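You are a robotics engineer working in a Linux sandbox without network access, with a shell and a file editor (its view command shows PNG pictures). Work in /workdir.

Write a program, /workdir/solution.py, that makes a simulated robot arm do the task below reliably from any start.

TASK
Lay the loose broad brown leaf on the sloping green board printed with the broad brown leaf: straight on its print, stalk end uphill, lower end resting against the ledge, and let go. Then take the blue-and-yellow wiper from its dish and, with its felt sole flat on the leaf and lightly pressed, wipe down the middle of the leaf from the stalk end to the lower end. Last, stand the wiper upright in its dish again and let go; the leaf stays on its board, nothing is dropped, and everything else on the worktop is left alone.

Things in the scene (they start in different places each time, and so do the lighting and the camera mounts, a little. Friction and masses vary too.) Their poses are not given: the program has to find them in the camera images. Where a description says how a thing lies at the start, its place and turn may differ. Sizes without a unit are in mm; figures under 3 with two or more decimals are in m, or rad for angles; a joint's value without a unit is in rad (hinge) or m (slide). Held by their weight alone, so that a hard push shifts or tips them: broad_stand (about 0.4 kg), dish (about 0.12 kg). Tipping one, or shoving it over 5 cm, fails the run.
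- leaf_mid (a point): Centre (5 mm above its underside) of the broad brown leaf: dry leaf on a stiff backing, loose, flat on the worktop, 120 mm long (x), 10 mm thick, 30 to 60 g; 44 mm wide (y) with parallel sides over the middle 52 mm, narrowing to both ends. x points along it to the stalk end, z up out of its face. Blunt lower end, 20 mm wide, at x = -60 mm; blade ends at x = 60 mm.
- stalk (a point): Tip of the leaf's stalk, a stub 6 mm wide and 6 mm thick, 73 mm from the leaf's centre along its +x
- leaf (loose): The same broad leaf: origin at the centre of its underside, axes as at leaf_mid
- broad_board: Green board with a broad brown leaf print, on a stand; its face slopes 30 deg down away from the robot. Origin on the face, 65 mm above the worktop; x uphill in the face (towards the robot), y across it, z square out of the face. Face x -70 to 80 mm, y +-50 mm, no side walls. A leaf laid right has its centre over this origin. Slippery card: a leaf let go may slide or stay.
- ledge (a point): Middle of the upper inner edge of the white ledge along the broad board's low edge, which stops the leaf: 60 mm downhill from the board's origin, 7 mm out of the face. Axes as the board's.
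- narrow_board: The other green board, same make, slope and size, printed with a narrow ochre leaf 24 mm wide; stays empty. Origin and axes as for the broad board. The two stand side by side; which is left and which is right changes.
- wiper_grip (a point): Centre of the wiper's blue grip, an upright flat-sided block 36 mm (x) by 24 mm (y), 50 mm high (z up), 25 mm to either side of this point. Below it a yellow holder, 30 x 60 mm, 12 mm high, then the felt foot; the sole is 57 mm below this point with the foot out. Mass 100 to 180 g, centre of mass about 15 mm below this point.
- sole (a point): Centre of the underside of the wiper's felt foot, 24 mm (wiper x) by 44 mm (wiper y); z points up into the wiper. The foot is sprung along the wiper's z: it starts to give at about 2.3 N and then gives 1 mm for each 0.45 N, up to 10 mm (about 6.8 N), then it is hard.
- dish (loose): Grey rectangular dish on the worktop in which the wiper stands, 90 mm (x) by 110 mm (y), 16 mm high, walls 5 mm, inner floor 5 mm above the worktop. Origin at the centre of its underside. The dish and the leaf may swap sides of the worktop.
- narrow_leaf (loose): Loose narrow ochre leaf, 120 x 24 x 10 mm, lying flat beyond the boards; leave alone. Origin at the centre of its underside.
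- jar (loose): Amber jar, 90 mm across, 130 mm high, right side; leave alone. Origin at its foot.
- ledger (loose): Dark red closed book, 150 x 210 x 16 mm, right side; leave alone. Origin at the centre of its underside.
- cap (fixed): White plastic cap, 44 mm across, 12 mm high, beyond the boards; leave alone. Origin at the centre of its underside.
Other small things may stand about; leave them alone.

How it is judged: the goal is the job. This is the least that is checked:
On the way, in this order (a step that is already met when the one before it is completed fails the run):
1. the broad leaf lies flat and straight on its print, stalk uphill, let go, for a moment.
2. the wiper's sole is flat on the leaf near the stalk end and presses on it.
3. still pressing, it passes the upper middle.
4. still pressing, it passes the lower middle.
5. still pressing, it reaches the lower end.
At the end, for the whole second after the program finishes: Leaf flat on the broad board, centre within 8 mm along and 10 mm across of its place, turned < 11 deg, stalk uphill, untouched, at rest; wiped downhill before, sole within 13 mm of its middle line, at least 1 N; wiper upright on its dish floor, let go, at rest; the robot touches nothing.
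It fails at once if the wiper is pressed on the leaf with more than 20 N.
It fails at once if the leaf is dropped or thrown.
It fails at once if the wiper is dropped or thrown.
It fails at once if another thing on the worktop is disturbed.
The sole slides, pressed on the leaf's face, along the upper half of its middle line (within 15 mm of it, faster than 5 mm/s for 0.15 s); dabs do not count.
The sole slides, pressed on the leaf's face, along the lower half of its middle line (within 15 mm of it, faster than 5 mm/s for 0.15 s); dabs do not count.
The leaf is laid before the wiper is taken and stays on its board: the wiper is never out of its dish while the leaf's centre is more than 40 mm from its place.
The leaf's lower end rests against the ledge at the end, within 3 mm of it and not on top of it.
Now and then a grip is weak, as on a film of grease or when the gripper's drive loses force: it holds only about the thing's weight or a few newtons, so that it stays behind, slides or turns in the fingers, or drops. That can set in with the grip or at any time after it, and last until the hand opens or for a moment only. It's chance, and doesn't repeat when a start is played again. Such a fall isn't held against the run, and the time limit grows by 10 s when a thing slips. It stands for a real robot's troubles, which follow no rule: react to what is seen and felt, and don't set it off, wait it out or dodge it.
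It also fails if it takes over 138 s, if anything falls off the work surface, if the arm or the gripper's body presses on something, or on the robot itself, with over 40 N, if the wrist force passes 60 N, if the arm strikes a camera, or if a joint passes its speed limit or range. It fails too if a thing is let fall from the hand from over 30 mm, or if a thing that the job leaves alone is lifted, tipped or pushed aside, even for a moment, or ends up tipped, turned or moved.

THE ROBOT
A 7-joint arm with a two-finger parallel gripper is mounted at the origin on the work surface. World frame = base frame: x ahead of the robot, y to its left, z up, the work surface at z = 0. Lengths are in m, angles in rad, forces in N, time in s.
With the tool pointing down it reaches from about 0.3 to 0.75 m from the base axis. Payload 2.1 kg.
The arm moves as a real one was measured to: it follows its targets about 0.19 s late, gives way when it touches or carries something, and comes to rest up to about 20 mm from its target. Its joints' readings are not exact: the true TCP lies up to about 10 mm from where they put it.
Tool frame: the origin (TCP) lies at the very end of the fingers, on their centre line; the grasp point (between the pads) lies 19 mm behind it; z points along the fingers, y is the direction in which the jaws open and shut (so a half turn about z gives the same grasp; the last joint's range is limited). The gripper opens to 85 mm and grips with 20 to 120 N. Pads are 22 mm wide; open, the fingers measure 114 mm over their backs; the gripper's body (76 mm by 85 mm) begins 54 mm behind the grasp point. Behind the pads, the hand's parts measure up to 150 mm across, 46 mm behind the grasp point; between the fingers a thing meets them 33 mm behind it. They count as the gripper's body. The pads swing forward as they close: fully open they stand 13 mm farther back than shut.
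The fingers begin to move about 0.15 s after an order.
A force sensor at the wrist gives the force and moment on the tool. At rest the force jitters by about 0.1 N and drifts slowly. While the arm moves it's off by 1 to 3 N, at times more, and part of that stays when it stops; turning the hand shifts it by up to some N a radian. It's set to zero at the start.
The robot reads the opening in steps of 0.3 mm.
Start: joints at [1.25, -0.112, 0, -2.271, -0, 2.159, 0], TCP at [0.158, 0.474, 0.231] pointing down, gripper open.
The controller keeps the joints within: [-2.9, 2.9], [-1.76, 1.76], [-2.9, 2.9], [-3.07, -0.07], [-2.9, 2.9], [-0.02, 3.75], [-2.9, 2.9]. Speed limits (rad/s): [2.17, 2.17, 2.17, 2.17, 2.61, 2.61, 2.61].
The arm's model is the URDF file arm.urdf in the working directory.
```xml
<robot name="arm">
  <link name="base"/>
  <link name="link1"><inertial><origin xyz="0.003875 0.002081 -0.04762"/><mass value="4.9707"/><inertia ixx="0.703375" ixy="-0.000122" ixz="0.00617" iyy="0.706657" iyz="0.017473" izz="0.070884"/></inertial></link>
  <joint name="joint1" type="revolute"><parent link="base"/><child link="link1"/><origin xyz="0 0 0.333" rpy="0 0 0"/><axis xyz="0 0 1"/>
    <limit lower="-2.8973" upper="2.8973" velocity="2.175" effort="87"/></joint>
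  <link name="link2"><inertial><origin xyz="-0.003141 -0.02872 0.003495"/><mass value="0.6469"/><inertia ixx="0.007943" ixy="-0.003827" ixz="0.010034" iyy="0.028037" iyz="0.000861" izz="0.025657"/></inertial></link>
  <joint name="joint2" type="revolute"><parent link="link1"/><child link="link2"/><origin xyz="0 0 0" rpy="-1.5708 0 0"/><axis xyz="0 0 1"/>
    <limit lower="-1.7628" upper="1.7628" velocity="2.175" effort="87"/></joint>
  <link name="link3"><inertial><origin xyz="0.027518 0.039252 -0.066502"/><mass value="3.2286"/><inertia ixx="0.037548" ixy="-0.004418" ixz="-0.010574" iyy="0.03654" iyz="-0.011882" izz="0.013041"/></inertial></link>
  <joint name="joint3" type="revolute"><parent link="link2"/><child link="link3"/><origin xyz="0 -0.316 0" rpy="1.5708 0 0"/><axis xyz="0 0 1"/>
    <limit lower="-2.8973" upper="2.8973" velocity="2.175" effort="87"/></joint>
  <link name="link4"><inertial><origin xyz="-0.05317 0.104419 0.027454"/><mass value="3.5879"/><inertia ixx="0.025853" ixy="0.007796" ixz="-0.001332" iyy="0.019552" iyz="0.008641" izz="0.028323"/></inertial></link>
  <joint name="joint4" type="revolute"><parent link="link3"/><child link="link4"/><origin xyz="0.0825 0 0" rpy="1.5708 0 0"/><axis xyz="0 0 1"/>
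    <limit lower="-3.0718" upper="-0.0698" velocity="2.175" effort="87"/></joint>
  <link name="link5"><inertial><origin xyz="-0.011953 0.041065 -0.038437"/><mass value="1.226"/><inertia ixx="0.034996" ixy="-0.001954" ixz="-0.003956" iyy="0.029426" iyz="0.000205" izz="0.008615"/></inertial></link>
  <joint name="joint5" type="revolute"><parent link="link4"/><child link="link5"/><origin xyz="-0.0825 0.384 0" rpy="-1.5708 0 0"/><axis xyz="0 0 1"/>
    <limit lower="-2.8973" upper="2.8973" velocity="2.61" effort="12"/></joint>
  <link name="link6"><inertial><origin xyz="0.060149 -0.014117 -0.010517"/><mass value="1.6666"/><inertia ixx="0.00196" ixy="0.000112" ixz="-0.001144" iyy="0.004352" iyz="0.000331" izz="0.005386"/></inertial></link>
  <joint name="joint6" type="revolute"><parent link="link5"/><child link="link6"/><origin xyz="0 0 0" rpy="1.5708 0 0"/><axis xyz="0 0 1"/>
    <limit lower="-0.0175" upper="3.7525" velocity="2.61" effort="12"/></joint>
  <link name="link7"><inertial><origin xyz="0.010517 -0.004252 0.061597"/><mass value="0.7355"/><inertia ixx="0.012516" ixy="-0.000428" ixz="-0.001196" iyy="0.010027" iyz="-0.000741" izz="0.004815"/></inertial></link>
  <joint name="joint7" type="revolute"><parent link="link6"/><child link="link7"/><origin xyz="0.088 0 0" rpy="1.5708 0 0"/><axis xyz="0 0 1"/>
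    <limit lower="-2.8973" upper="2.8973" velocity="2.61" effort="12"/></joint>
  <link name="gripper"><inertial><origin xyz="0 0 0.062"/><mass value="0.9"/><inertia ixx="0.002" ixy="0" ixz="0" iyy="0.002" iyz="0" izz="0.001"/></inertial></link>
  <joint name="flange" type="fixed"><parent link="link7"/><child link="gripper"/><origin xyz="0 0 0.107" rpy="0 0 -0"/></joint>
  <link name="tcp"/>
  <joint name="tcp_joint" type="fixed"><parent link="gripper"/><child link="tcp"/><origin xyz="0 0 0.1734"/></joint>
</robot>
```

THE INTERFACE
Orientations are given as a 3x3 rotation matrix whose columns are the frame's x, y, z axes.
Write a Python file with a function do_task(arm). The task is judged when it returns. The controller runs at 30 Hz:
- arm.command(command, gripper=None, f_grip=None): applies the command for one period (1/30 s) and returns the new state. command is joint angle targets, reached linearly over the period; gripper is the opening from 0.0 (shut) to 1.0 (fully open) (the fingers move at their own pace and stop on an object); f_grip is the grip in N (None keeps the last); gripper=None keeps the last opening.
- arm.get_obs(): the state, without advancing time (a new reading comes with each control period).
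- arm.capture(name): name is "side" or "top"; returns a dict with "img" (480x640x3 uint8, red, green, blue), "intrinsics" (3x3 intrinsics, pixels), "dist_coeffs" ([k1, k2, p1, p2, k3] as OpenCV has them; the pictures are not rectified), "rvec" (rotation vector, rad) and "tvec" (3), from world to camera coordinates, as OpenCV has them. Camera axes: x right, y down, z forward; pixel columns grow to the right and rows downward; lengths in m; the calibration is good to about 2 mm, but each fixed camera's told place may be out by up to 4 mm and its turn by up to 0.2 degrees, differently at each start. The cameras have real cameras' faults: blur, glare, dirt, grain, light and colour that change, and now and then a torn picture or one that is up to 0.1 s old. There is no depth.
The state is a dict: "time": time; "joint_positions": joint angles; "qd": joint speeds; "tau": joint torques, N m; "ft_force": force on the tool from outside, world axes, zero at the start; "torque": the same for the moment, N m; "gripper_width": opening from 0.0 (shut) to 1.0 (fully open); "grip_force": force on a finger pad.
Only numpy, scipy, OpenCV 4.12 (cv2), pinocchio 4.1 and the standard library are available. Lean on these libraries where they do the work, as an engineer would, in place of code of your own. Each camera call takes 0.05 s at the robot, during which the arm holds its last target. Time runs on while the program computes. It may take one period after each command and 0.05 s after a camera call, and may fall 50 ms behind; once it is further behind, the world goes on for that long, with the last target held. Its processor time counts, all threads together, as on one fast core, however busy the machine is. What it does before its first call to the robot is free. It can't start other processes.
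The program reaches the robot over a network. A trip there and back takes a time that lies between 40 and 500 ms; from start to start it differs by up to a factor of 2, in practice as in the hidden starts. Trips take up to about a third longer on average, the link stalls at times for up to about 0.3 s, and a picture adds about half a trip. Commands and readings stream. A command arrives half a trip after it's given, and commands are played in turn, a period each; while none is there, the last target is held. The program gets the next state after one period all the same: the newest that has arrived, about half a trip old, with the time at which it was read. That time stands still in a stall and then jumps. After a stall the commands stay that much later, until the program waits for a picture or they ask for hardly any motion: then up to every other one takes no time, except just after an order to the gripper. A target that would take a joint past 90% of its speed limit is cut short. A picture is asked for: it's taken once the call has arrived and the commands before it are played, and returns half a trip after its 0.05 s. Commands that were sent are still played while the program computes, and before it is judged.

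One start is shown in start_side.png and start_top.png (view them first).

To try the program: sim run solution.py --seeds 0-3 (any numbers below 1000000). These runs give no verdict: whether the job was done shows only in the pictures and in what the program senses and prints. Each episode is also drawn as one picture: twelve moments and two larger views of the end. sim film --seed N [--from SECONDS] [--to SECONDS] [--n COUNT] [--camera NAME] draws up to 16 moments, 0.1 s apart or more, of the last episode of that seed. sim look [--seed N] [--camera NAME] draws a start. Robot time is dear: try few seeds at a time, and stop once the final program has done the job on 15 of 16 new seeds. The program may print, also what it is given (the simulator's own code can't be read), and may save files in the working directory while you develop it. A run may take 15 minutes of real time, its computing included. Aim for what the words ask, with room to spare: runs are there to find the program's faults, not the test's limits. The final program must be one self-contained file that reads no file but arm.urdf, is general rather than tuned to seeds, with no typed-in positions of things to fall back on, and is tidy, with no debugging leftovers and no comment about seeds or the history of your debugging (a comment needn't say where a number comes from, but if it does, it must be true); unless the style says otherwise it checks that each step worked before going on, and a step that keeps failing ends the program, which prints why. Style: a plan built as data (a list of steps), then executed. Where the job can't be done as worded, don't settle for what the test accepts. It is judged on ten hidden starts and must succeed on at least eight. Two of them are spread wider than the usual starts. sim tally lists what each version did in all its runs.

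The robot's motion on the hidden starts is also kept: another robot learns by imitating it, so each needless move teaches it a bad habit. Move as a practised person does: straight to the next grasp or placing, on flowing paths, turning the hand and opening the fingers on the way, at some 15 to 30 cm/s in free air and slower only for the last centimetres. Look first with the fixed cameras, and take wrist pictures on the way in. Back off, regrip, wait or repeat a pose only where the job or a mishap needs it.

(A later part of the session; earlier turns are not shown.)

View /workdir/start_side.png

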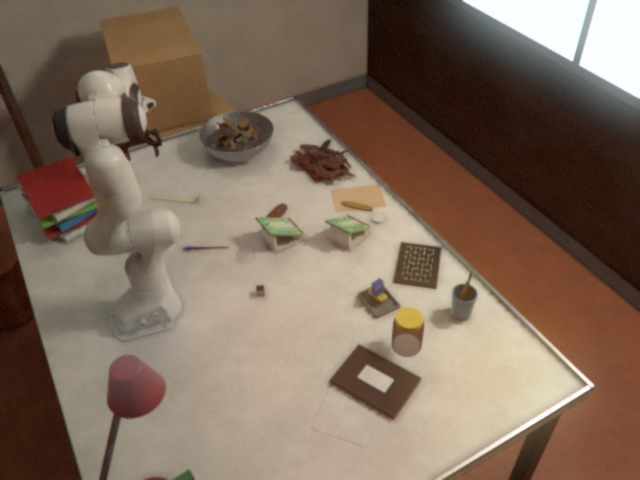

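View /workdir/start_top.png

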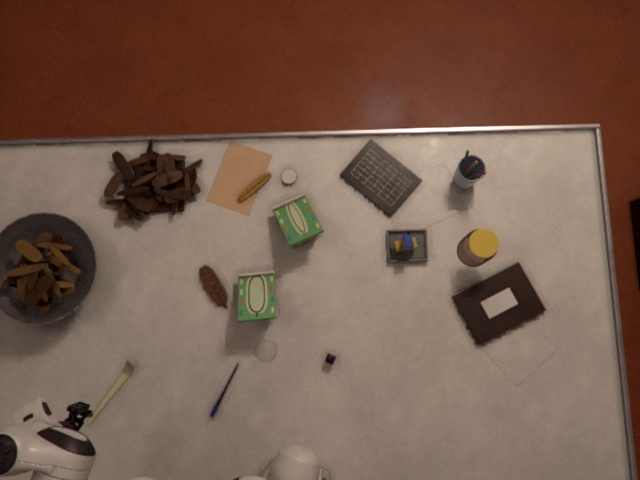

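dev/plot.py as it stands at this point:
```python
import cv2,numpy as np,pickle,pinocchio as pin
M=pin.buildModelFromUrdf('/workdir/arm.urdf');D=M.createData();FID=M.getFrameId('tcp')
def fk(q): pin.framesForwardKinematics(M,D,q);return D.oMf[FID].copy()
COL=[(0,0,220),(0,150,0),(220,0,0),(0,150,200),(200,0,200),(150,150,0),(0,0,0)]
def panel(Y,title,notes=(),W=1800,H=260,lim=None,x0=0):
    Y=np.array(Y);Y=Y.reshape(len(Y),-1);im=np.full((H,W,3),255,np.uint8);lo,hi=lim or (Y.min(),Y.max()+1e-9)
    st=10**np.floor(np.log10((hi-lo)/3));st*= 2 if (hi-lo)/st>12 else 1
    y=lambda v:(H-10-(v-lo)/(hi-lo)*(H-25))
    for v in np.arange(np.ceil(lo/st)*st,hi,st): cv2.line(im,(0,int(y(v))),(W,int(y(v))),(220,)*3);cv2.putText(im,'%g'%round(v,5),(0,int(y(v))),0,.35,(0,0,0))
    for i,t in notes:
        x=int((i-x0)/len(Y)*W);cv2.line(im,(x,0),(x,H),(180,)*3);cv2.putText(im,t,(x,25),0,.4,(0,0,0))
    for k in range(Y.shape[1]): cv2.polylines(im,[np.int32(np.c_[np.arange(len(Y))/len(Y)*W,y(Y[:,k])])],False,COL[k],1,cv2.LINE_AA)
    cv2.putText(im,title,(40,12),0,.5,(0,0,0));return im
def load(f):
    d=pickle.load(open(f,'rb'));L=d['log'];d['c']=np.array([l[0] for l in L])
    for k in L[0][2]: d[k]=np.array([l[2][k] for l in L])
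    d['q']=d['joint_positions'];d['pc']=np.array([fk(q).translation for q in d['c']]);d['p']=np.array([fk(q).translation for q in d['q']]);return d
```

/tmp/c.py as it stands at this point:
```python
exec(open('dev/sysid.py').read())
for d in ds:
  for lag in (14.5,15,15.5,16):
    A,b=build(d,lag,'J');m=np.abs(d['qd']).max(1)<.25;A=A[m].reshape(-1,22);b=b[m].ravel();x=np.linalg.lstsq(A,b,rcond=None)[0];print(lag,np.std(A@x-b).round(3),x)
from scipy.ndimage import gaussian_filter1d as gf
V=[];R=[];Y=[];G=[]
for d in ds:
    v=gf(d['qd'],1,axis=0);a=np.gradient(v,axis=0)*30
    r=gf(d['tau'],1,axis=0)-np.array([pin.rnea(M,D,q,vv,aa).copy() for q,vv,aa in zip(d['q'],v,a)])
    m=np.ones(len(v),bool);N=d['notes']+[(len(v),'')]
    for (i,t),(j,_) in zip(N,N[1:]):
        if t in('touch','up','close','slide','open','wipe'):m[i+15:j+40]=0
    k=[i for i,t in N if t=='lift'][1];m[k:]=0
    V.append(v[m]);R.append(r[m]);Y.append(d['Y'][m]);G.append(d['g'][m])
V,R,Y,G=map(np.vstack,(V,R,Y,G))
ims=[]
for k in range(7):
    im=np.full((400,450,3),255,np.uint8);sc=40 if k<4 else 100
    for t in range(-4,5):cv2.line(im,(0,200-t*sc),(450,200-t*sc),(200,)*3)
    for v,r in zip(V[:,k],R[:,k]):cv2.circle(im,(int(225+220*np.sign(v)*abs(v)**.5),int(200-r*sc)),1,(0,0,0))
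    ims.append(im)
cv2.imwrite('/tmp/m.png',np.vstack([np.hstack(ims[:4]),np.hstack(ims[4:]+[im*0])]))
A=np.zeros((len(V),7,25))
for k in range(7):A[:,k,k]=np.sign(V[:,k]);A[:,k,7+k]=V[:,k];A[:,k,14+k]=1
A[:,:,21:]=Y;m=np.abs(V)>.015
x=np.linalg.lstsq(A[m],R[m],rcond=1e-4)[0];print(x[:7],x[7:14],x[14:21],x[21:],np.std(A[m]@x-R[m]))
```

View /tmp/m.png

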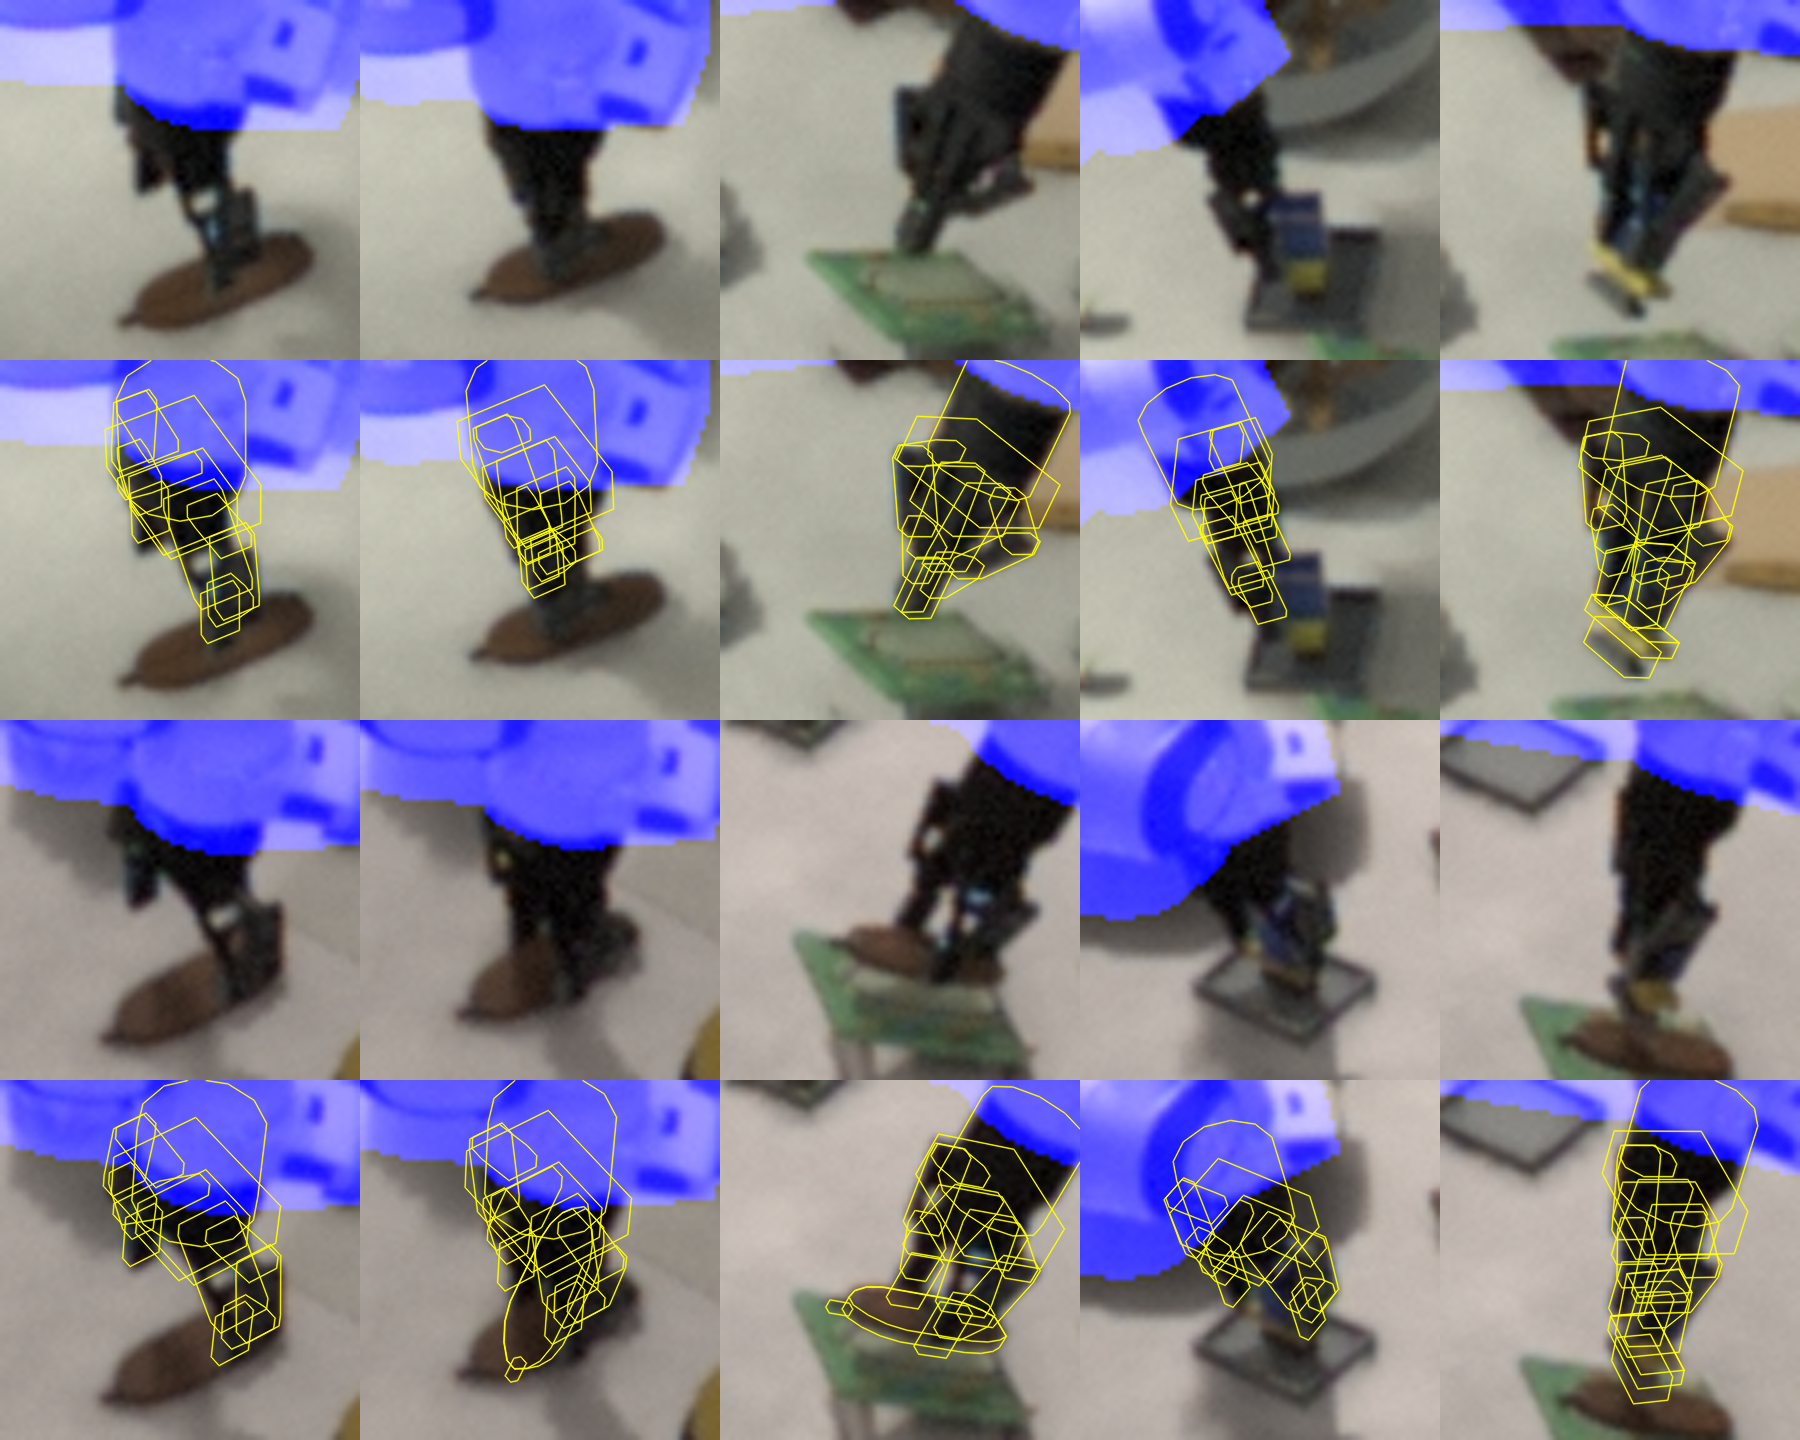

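```bash
cd /workdir; cat > dev/exp2.py <<'E'
exec(open('/workdir/solution.py').read()+open('/workdir/dev/rec.py').read())
def do_task(arm):
    rec=Rec(arm);r=Robot(rec);des=[];sd=r.send
    def send(q,*a):des.append(q);sd(q,*a)
    r.send=send
    def go(q,o):r.follow(np.linspace(r.q,q,30)[1:],opening=o);r.hold(.3)
    rec.capture('top');rec.capture('side')
    q=np.array([0,-.75,0,-2.05,0,2.87,0])
    for q7,o in((0,76),(0,44),(0,24),(1.571,76)):
        q[6]=q7;go(q.copy(),o*MM);r.hold(.3);rec.capture('top')
    for yaw,pitch,o in((0,0,76),(.8,0,76),(1.6,0,76),(2.4,0,62),(-.8,0,76),(-1.6,0,62),(0,-.5,44),(0,-.25,24)):
        go(r.posture(pose([.42,-.25,.17],np.pi+yaw,pitch)),o*MM);rec.capture('side')
    T=r.target
    r.follow(r.line(shifted(T,np.array([0,0,-.03]))),.02);r.hold(.3);r.follow(r.line(shifted(T,np.array([0.03,0,-.03]))),.015);r.hold(.8)
    pickle.dump(dict(log=rec.log,pics=rec.pics,notes=rec.notes,des=des),open('/workdir/data/e3.pkl','wb'))
E
sim run dev/exp2.py --seeds 5
cat > dev/track.py <<'E'
import sys;sys.path.insert(0,'dev')
from plot import *
d=load(sys.argv[1]);des=np.array(d['des']);n=d['notes'];i=np.arange(len(des))
lag=min(np.arange(2,25,.25),key=lambda l:np.mean(np.abs(np.array([np.interp(i-l,i,des[:,k]) for k in range(7)]).T-d['q'])));print('lag',lag)
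ds=np.array([np.interp(i-lag,i,des[:,k]) for k in range(7)]).T;pd=np.array([fk(q).translation for q in ds])
n=[(a+int(lag),b) for a,b in n]
cv2.imwrite('/tmp/e1.png',np.vstack([panel(pd*1e3,'des',n),panel(np.linalg.norm(np.gradient(pd,axis=0),axis=1)*3e4,'speed',n,H=150),panel((d['p']-pd)*1e3,'err',n,lim=(-12,12)),panel((d['q']-ds)*1e3,'qerr',n,lim=(-20,20),H=250),panel(d['ft_force'],'F',n,H=350),panel(np.c_[d['gripper_width']*85,d['grip_force']],'grip',n,H=150)]))
E
python3 dev/track.py data/e3.pkl
cat > /tmp/t.py <<'E'
exec(open('dev/tv.py').read())
d=pickle.load(open('data/e3.pkl','rb'));P=d['pics'];r=Robot(Fake({},P[0][3]));v=View(P[0][2]);out=[]
for k in (2,3,4,5):
    r.state=P[k][3];H=r.measured;print(H.translation,r.width)
    a,b=np.meshgrid(np.arange(-100,100,.25),np.arange(-20,200,.25));pts=np.stack([0*a,a,b] if k<5 else [a,0*a,b],-1)*MM
    uv=v.project(apply(H,pts.reshape(-1,3))).reshape(*a.shape,2).astype(np.float32)
    im=cv2.remap(P[k][2]['img'],uv[...,0],uv[...,1],cv2.INTER_CUBIC);im=np.uint8(255*(im/255)**.55)
    for _,c in sum(hand_model(r.width),[]):cv2.polylines(im,[np.int32(cv2.convexHull(np.float32((c[:,[1 if k<5 else 0,2]]*1e3+[100,20])*4)))],True,(255,255,0),1)
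    im[::40,::4]=255;im[::4,::40]=255;out.append(im)
cv2.imwrite('/tmp/m.png',np.vstack([np.hstack(out[:2]),np.hstack(out[2:])])[...,::-1])
E
python3 /tmp/t.py
```

View /tmp/m.png

View /tmp/e1.png

```text
seed 5: stopped at 19.53 s: the program stopped with an error, or used up its computing time (19.53 s)
  peaks (forces smoothed over 0.04 s; joint_speed as a share of its limit): {'wrist_N': 1.13, 'joint_speed': 0.69}
  printed:
    Traceback (most recent call last):
      File "/workdir/dev/exp2.py", line 12, in do_task
        go(r.posture(pose([.42,-.25,.17],np.pi+yaw,pitch)),o*MM);rec.capture('side')
        ~~^^^^^^^^^^^^^^^^^^^^^^^^^^^^^^^^^^^^^^^^^^^^^^^^^^^^^^
      File "/workdir/dev/exp2.py", line 6, in go
        def go(q,o):r.follow(np.linspace(r.q,q,30)[1:],opening=o);r.hold(.3)
                             ~~~~~~~~~~~^^^^^^^^^^
    TypeError: unsupported operand type(s) for -: 'NoneType' and 'float'
seed 5 drawn, picture: /workdir/pics/film_11_5.png
1 run
Traceback (most recent call last):
  File "/workdir/dev/track.py", line 3, in <module>
    d=load(sys.argv[1]);des=np.array(d['des']);n=d['notes'];i=np.arange(len(des))
  File "/workdir/dev/plot.py", line 15, in load
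    d=pickle.load(open(f,'rb'));L=d['log'];d['c']=np.array([l[0] for l in L])
                  ~~~~^^^^^^^^
FileNotFoundError: [Errno 2] No such file or directory: 'data/e3.pkl'
Traceback (most recent call last):
  File "/tmp/t.py", line 2, in <module>
    d=pickle.load(open('data/e3.pkl','rb'));P=d['pics'];r=Robot(Fake({},P[0][3]));v=View(P[0][2]);out=[]
                  ~~~~^^^^^^^^^^^^^^^^^^^^
FileNotFoundError: [Errno 2] No such file or directory: 'data/e3.pkl'
```

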